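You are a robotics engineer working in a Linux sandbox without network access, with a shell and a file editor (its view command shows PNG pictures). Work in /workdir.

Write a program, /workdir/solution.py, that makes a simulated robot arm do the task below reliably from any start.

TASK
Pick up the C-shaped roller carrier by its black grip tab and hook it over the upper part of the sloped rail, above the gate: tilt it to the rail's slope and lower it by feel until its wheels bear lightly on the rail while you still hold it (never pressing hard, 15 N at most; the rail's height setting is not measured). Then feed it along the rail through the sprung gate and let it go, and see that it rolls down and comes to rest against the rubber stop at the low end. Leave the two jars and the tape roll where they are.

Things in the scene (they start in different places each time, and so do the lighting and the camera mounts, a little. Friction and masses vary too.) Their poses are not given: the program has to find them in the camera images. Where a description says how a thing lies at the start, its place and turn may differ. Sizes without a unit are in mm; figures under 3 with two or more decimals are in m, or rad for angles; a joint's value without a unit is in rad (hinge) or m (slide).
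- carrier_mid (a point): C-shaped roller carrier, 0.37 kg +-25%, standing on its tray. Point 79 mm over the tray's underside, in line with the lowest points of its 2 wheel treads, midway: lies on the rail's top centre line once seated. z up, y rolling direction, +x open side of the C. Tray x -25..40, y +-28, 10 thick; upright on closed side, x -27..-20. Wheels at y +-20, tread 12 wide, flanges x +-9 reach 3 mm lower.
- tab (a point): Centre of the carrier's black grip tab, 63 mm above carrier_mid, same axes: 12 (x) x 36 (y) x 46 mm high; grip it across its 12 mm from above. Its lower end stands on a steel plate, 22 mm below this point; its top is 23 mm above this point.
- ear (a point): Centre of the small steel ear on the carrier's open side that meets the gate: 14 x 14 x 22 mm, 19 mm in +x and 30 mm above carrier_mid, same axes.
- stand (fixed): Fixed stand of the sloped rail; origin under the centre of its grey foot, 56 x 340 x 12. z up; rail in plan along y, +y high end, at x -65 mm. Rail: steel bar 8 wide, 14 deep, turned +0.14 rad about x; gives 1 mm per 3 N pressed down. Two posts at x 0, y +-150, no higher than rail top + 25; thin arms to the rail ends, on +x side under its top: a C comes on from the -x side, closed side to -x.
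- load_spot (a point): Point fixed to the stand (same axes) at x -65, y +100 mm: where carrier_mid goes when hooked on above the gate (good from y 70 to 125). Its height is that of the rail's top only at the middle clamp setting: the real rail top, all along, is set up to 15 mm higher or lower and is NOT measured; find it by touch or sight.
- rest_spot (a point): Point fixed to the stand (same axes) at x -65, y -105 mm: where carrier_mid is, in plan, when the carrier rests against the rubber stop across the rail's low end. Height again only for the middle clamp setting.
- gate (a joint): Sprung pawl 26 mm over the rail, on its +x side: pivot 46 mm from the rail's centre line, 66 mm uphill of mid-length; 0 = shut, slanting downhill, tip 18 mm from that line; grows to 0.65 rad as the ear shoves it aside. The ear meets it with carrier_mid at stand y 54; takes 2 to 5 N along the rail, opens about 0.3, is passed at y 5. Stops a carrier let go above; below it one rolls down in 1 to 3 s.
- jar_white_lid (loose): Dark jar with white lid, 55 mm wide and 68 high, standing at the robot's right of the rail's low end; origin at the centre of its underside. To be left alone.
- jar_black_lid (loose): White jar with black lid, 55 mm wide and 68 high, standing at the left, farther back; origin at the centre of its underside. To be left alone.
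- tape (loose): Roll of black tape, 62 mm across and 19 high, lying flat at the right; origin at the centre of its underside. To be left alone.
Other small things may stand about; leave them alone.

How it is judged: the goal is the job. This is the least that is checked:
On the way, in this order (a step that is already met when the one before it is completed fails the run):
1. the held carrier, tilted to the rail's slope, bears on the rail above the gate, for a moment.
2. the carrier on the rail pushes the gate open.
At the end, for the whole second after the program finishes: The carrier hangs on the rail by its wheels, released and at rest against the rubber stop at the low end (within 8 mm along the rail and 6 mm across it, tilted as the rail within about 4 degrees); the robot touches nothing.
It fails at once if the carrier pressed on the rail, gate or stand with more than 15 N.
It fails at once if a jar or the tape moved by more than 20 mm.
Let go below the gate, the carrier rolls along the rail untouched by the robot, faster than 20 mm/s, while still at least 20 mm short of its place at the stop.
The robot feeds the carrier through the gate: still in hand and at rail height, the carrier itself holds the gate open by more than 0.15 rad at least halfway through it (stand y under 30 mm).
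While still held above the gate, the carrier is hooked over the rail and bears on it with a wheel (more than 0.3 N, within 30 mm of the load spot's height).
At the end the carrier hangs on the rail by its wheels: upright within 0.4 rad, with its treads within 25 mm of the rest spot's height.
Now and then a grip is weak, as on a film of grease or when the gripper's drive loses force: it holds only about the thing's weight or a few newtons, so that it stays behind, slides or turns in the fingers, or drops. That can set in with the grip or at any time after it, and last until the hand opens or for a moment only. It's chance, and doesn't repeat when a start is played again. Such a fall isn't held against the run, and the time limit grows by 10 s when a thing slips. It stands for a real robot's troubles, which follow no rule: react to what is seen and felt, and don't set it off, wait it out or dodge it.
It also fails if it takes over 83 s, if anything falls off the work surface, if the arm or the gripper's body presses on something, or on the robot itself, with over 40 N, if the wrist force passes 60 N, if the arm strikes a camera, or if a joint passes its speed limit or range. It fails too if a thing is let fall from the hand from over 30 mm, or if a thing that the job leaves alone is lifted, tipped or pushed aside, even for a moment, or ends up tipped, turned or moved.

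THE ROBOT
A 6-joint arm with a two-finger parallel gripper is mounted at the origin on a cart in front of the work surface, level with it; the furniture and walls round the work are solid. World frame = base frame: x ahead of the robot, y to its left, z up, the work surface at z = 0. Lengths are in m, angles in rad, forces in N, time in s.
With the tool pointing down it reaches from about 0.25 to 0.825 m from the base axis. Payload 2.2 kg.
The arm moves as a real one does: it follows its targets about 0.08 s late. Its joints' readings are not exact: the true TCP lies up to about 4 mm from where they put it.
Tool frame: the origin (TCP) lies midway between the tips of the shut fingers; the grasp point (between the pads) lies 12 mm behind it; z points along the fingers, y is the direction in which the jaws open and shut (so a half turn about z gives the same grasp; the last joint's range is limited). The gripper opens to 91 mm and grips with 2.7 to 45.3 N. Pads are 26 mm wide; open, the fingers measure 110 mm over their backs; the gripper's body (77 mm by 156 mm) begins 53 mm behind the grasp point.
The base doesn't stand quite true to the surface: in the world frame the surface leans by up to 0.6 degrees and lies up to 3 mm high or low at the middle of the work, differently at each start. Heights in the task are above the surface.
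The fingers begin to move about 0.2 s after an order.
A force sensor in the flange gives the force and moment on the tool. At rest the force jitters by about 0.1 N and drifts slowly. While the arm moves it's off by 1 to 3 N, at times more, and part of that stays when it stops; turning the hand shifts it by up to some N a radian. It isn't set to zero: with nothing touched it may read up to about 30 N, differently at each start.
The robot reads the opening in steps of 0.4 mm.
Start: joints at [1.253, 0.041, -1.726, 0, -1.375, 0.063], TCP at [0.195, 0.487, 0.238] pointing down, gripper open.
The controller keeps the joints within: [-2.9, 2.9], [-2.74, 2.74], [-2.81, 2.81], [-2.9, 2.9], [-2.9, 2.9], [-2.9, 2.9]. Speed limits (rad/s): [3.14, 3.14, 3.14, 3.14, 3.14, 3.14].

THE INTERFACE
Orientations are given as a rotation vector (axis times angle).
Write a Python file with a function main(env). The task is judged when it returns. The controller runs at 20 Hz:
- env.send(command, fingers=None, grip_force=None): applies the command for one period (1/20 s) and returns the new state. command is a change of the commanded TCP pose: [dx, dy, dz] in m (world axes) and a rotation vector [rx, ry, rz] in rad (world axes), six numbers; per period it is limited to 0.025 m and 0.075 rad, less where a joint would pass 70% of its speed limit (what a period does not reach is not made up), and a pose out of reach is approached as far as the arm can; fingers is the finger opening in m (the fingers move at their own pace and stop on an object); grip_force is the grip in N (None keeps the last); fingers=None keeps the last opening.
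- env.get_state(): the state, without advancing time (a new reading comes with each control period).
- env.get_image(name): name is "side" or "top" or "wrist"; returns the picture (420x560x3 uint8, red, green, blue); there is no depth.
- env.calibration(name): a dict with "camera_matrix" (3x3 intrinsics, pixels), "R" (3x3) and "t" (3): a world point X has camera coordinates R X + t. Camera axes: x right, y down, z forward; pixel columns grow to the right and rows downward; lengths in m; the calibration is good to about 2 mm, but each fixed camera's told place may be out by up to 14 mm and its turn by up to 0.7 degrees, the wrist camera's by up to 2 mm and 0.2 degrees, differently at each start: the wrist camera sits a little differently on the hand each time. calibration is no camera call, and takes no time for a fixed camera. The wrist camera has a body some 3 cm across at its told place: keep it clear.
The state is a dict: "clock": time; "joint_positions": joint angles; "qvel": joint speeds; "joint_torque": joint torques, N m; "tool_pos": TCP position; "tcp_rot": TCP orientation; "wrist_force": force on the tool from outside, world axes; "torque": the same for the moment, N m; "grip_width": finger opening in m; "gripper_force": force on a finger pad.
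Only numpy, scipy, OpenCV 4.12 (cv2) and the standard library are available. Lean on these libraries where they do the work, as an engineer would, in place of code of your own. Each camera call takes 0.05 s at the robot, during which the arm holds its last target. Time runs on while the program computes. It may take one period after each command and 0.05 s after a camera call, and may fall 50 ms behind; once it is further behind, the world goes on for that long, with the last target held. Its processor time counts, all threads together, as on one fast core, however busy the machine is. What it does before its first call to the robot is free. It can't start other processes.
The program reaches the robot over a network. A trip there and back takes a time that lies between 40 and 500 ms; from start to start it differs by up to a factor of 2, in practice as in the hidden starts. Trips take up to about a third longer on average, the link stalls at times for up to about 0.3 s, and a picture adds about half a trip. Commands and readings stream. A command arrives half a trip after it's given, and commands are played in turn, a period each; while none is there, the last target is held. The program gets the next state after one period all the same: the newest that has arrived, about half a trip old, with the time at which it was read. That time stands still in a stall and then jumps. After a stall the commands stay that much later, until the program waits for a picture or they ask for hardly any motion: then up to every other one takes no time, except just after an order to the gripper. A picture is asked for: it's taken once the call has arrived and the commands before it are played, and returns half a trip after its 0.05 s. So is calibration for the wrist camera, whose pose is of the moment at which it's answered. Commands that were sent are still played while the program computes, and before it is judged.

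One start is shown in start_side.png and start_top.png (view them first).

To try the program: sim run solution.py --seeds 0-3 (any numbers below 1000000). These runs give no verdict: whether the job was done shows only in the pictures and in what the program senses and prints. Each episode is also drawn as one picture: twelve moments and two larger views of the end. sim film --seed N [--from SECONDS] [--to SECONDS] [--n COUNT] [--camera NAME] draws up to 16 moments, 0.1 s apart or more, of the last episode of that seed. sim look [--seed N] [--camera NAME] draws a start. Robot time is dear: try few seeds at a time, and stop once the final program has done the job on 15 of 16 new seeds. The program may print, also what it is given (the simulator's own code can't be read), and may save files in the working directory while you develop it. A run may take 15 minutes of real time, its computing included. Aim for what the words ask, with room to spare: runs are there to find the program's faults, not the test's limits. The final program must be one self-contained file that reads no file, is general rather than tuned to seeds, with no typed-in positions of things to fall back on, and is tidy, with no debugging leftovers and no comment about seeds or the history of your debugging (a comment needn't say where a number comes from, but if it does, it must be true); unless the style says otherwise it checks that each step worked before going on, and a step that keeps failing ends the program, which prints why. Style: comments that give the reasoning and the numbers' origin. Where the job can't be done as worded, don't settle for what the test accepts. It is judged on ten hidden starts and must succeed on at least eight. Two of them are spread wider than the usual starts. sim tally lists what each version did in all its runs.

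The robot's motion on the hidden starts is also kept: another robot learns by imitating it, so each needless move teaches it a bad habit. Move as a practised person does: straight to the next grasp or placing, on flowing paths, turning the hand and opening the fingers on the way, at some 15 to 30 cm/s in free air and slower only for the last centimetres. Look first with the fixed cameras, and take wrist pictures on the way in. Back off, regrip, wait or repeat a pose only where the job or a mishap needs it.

View /workdir/start_side.png

View /workdir/start_top.png

```bash
cd /workdir; ls -la; sim --help; sim run --help; sim look --help; sim film --help; nproc; python3 -c "import cv2,scipy;print(cv2.__version__,scipy.__version__)"
```

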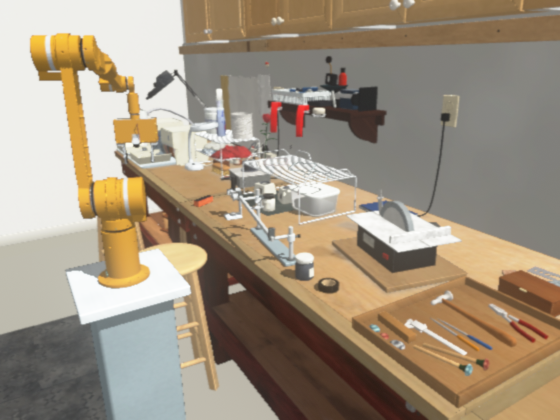

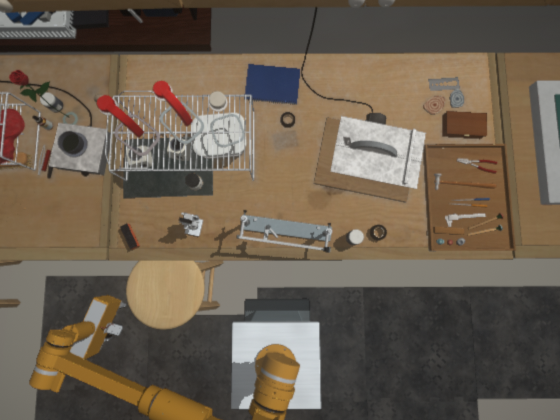

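```text
total 540
drwxr-xr-x  3 agent agent   4096 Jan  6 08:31 .
drwxr-xr-x 23 root  root    4096 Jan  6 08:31 ..
drwxr-xr-x  2 agent agent   4096 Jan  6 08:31 pics
-rw-r--r--  1 agent agent 268619 Jan  1  1970 start_side.png
-rw-r--r--  1 agent agent 269477 Jan  1  1970 start_top.png
usage: sim [-h] {run,look,film,tally} ...

positional arguments:
  {run,look,film,tally}

options:
  -h, --help            show this help message and exit
usage: sim run [-h] [--seeds SEEDS] [--film] program

positional arguments:
  program

options:
  -h, --help     show this help message and exit
  --seeds SEEDS
  --film
usage: sim look [-h] [--seed SEED] [--camera CAMERA]

options:
  -h, --help       show this help message and exit
  --seed SEED
  --camera CAMERA
usage: sim film [-h] [--seed SEED] [--from START] [--to STOP] [--n N]
                [--camera CAMERA]

options:
  -h, --help       show this help message and exit
  --seed SEED
  --from START
  --to STOP
  --n N
  --camera CAMERA
4
4.12.0 1.16.1
```

```bash
cd /workdir; mkdir -p dev; cat > dev/p0.py <<'E'
import numpy as np, cv2, pickle, time
def main(env):
    s=env.get_state(); print(s)
    d={}
    for n in ['top','side','wrist']:
        im=env.get_image(n); c=env.calibration(n); d[n]=(im,c); print(n,c, env.get_state()['clock'])
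    pickle.dump((s,d),open('/workdir/dev/p0_%d.pkl'%int(time.time()*1000%1e8),'wb'))
E
sim run dev/p0.py --seeds 0; ls dev pics
python3 -c "
import cv2
a=cv2.imread('start_top.png')[170:280,150:400];b=cv2.imread('start_side.png')[170:300,190:360]
cv2.imwrite('dev/a.png',cv2.resize(a,None,fx=5,fy=5,interpolation=cv2.INTER_CUBIC));cv2.imwrite('dev/b.png',cv2.resize(b,None,fx=6,fy=6,interpolation=cv2.INTER_CUBIC))"
```

View /workdir/dev/a.png

View /workdir/dev/b.png

```text
seed 0: ran (1.75 s, 0.07 s of it while the program computed)
  peaks (forces smoothed over 0.04 s; joint_speed as a share of its limit): {'wrist_N': 0.02, 'joint_speed': 0.0}
  printed:
    {'clock': 0.0, 'joint_positions': array([ 1.25258802e+00,  4.16208843e-02, -1.72703040e+00,  1.37473062e-04,
           -1.37459343e+00,  6.25644470e-02]), 'qvel': array([ 1.64681956e-03, -1.06511486e-03, -3.92465313e-03, -1.53553493e-03,
           -2.99750745e-03, -9.11085860e-05]), 'joint_torque': array([ 3.89007971e-03, -1.98018189e+01,  1.72440181e+01, -4.83260399e-01,
           -2.39869667e-02,  1.07570327e-02]), 'tool_pos': array([0.19495982, 0.48702385, 0.23765753]), 'tcp_rot': array([ 2.60095970e+00,  1.76037926e+00, -2.18272856e-03]), 'wrist_force': array([  9.07240028,  17.52303223, -29.3565563 ]), 'torque': array([ 0.42201003, -0.53424919, -0.18794915]), 'gripper_force': 0.0, 'grip_width': 0.09147599999999999}
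    top {'camera_matrix': array([[386.88785038,   0.        , 278.71053438],
           [  0.        , 386.88785038, 208.20688   ],
           [  0.        ,   0.        ,   1.        ]]), 'R': array([[-0.00305001, -0.99998668, -0.00416343],
           [-0.99096824,  0.00358062, -0.134049  ],
           [ 0.13406212,  0.00371697, -0.99096596]]), 't': array([0.02150698, 0.56663163, 1.37569328])} 0.1667
    side {'camera_matrix': array([[450.91995028,   0.        , 279.27468785],
           [  0.        , 450.91995028, 207.52185719],
           [  0.        ,   0.        ,   1.        ]]), 'R': array([[ 0.85833694, -0.51210278, -0.03175593],
           [-0.18197079, -0.2459647 , -0.95204412],
           [ 0.4797336 ,  0.82295329, -0.30430833]]), 't': array([-0.45452716,  0.21881694,  1.38047648])} 0.2833
    wrist {'camera_matrix': array([[362.17639175,   0.        , 275.20048854],
           [  0.        , 362.17639175, 212.20778016],
           [  0.        ,   0.        ,   1.        ]]), 'R': array([[ 0.92851661, -0.37128948, -0.00101355],
           [-0.35249684, -0.88237111,  0.31171655],
           [-0.11663141, -0.28907672, -0.9501746 ]]), 't': array([-0.02195022,  0.45830713,  0.5595188 ])} 0.4333
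1 run
dev:
p0.py
p0_24372951.pkl

pics:
```

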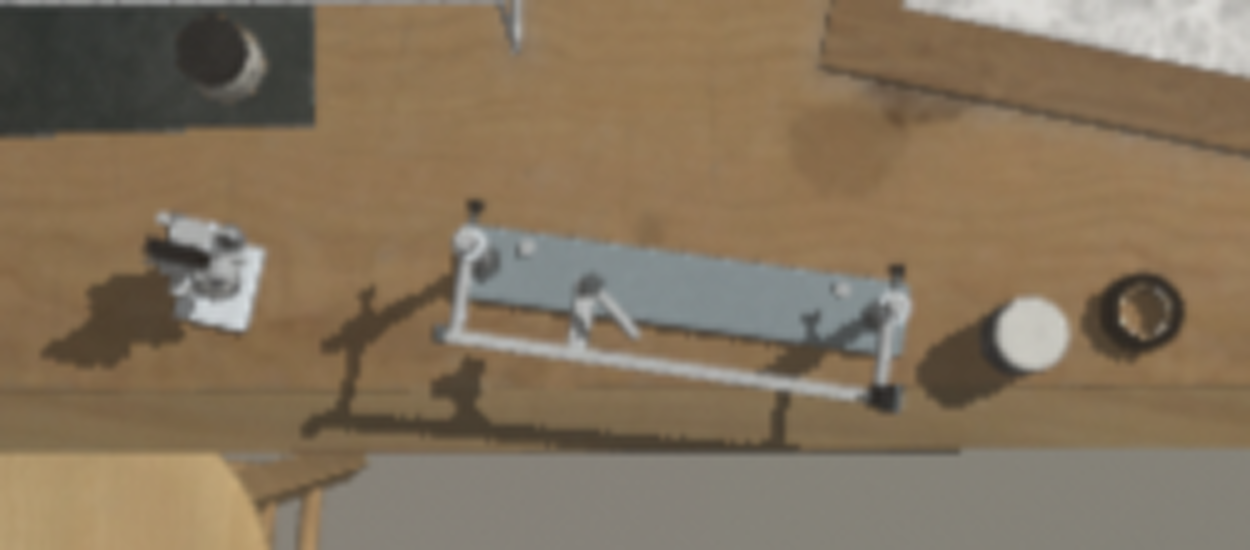

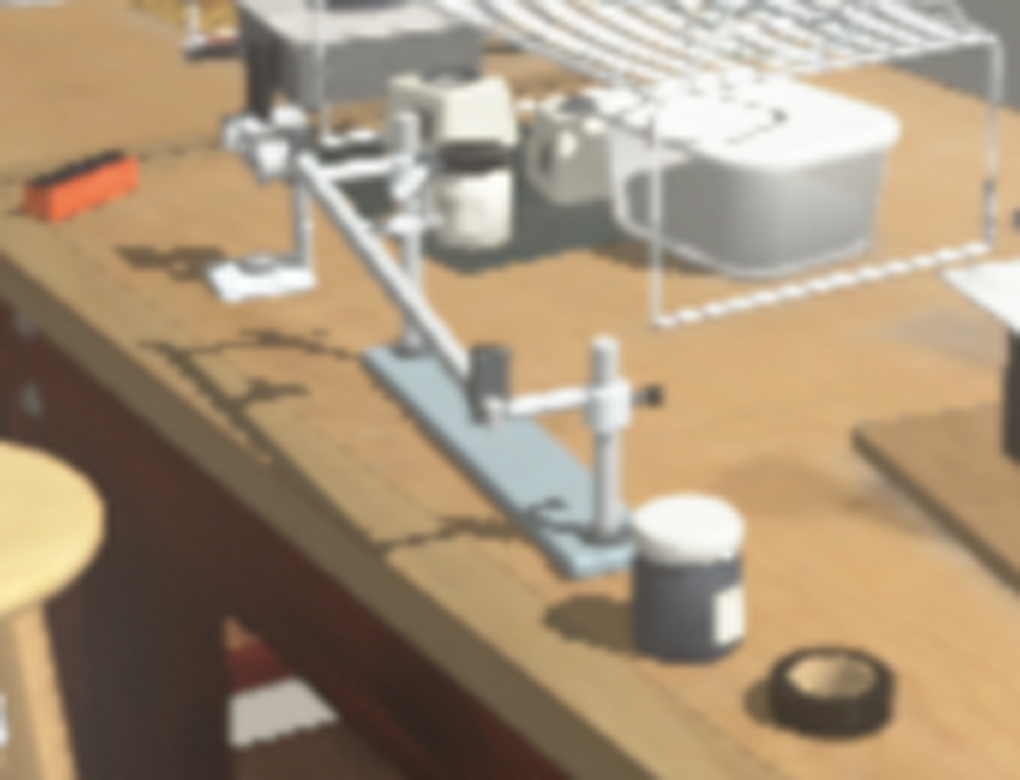

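```bash
cd /workdir; for s in 0 1 2; do sim look --seed $s --camera top; done; sim look --seed 1 --camera wrist; sim look --seed 1; ls pics
```

```text
picture: /workdir/pics/look_1.png
picture: /workdir/pics/look_2.png
picture: /workdir/pics/look_3.png
picture: /workdir/pics/look_4.png
picture: /workdir/pics/look_5.png
look_1.png
look_2.png
look_3.png
look_4.png
look_5.png
```

```bash
cd /workdir; for s in $(seq 3 17); do sim look --seed $s --camera top >/dev/null; done; python3 -c "
import cv2,numpy as np
ids=[1,2,3]+list(range(6,21))
ims=[cv2.imread(f'pics/look_{i}.png') for i in ids];print(ims[0].shape, cv2.imread('pics/look_5.png').shape)
cr=[cv2.resize(i[160:285,140:410],None,fx=2.3,fy=2.3,interpolation=cv2.INTER_CUBIC) for i in ims]
cv2.imwrite('dev/a.png',np.vstack([np.hstack(cr[i:i+3]) for i in range(0,18,3)]))"
```

View /workdir/dev/a.png

View /workdir/pics/look_4.png

```text
(420, 560, 3) (420, 560, 3)
```

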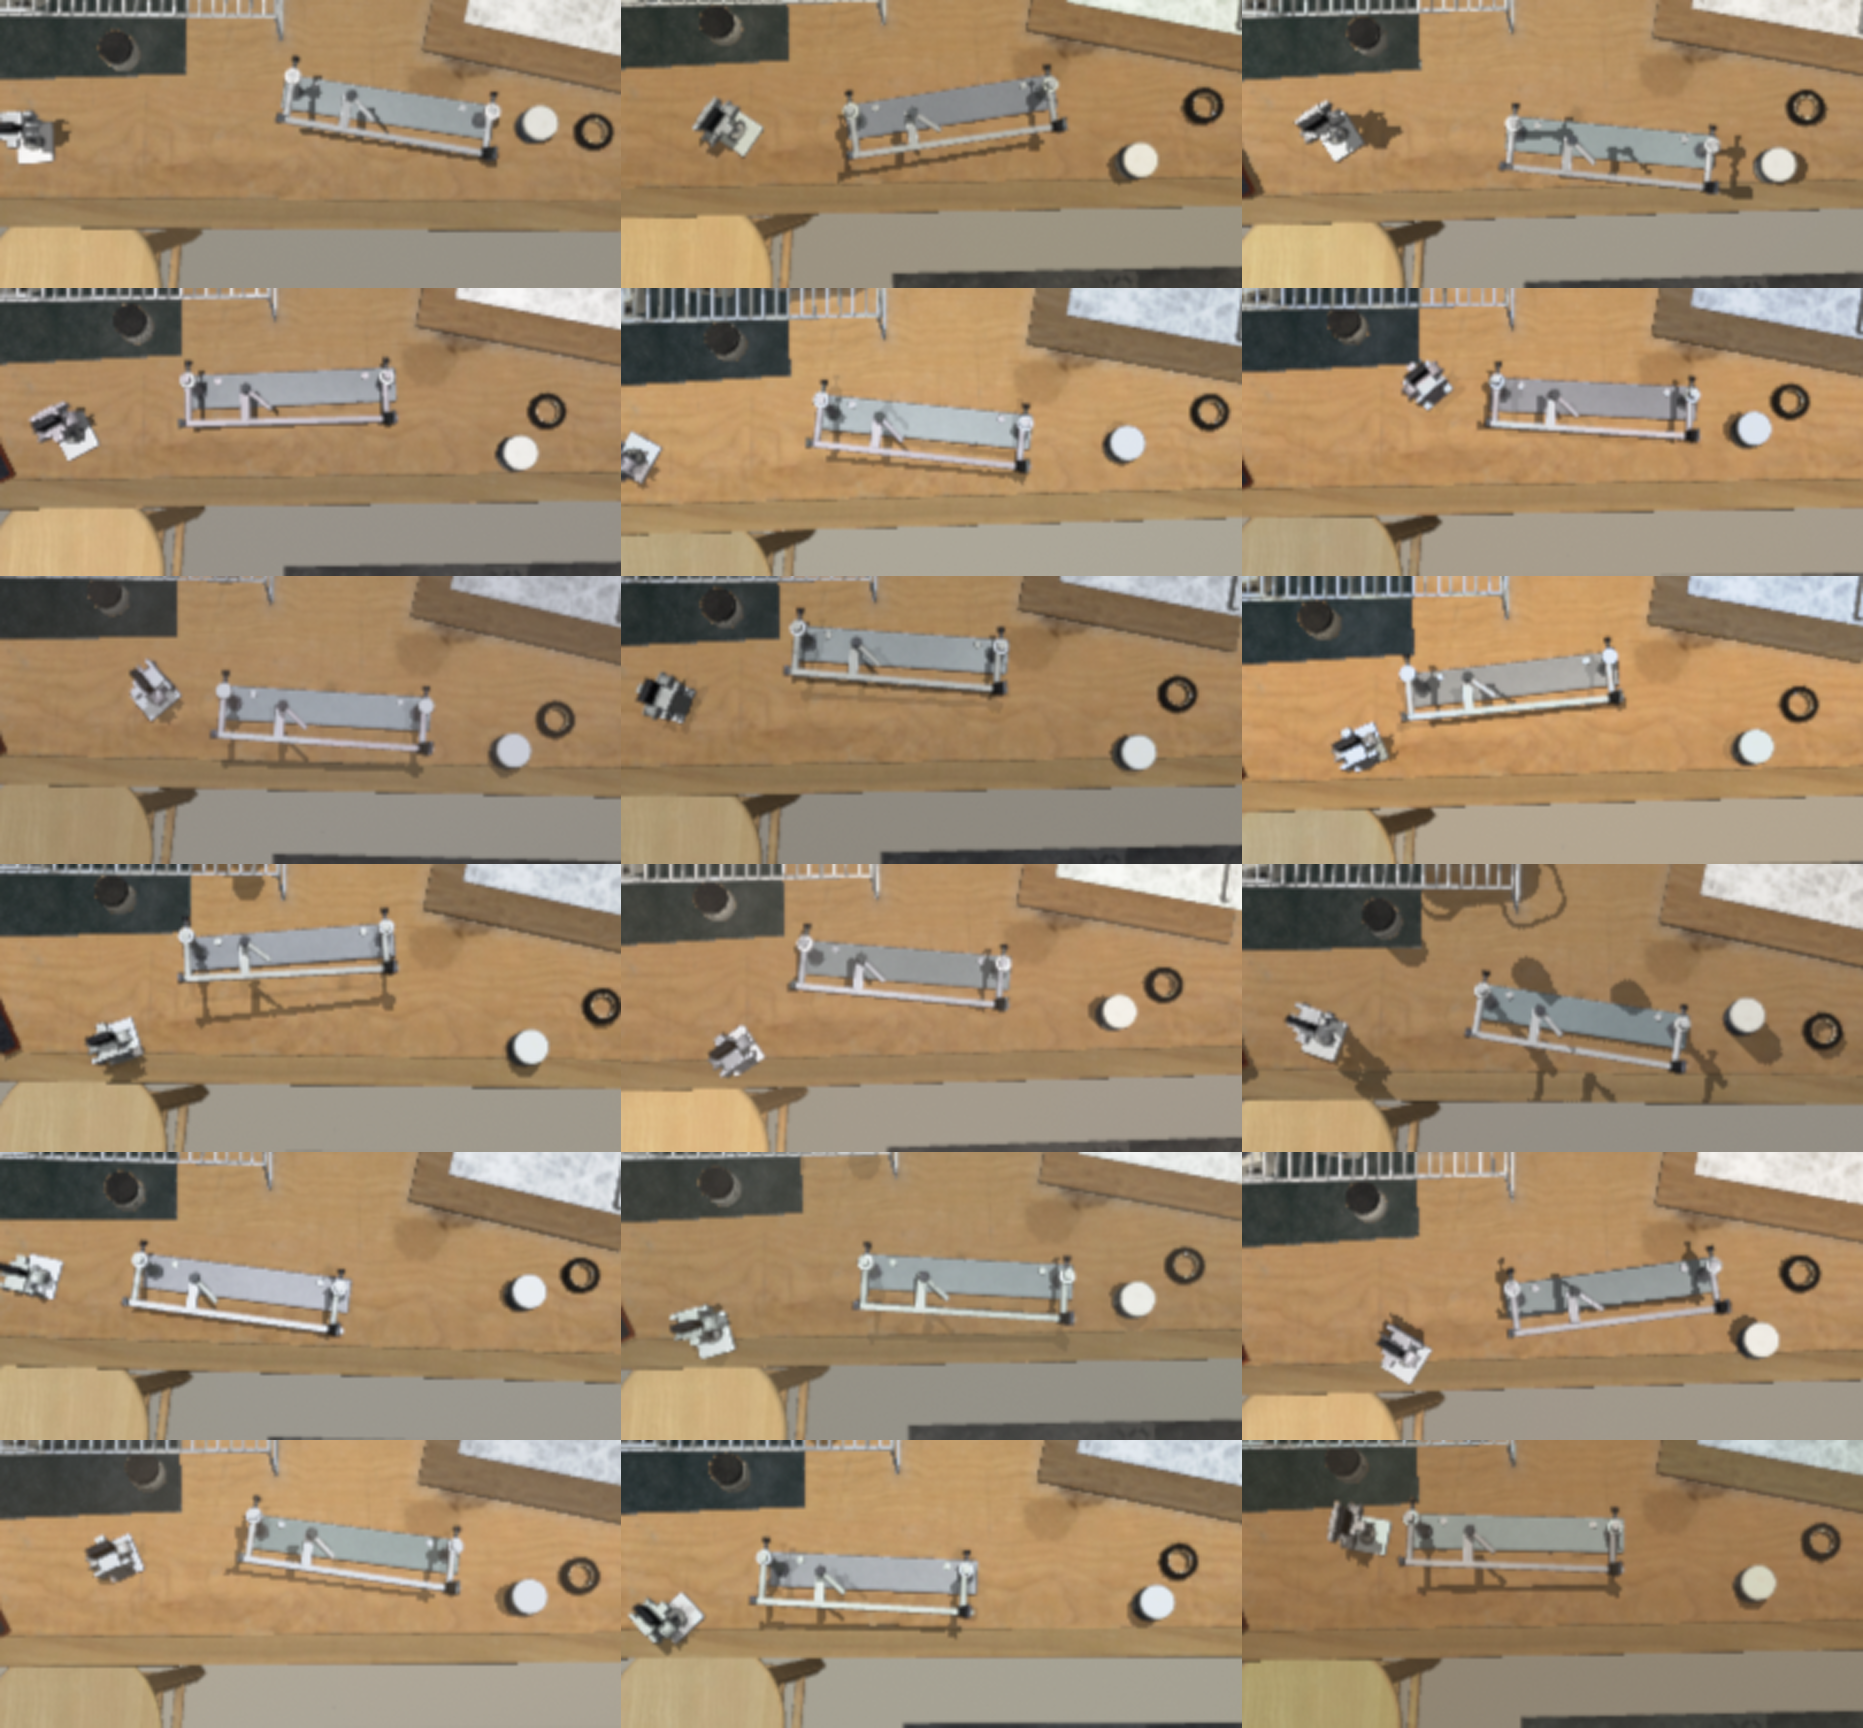

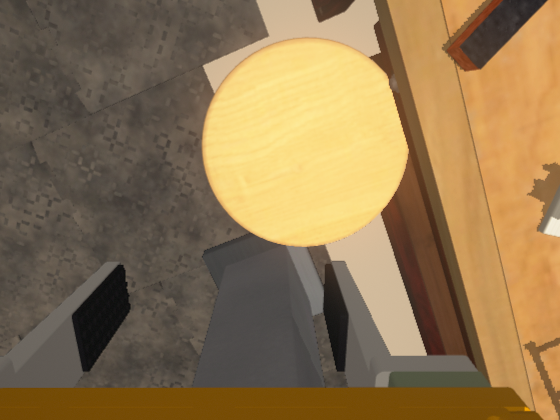

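```bash
cd /workdir; cat > dev/g.py <<'E'
import pickle,glob,numpy as np,cv2
from scipy.spatial.transform import Rotation as Ro
np.set_printoptions(precision=4,suppress=True)
s,d=pickle.load(open(glob.glob('dev/p0_*.pkl')[0],'rb'))
Rt=Ro.from_rotvec(s['tcp_rot']).as_matrix()
for n in d:
    c=d[n][1]; print(n,-c['R'].T@c['t'])
c=d['wrist'][1]; print(Rt.T@(-c['R'].T@c['t']-s['tool_pos']));print(Rt.T@c['R'].T)
def bp(c,u,v,z):
    C=-c['R'].T@c['t'];r=c['R'].T@np.linalg.solve(c['camera_matrix'],[u,v,1]);return C+r*(z-C[2])/r[2]
c=d['top'][1]
print(bp(c,140+38/2.3,160+135/2.3,.01),bp(c,140+385/2.3,160+108/2.3,.01))
cv2.imwrite('dev/a.png',cv2.resize(np.vstack([d['top'][0][150:290,100:420,::-1],d['side'][0][160:300,100:420,::-1]]),None,fx=4,fy=4,interpolation=cv2.INTER_CUBIC))
E
python3 dev/g.py
```

View /workdir/dev/a.png

```text
top [0.3772 0.0144 1.4393]
side [-0.2323 -1.315   0.614 ]
wrist [0.2472 0.558  0.3888]
[ 0.085   0.0221 -0.1512]
[[ 0.0004 -0.9507 -0.3101]
 [ 1.      0.0007 -0.0008]
 [ 0.001  -0.3101  0.9507]]
[0.5328 0.4743 0.01  ] [ 0.5748 -0.0872  0.01  ]
```

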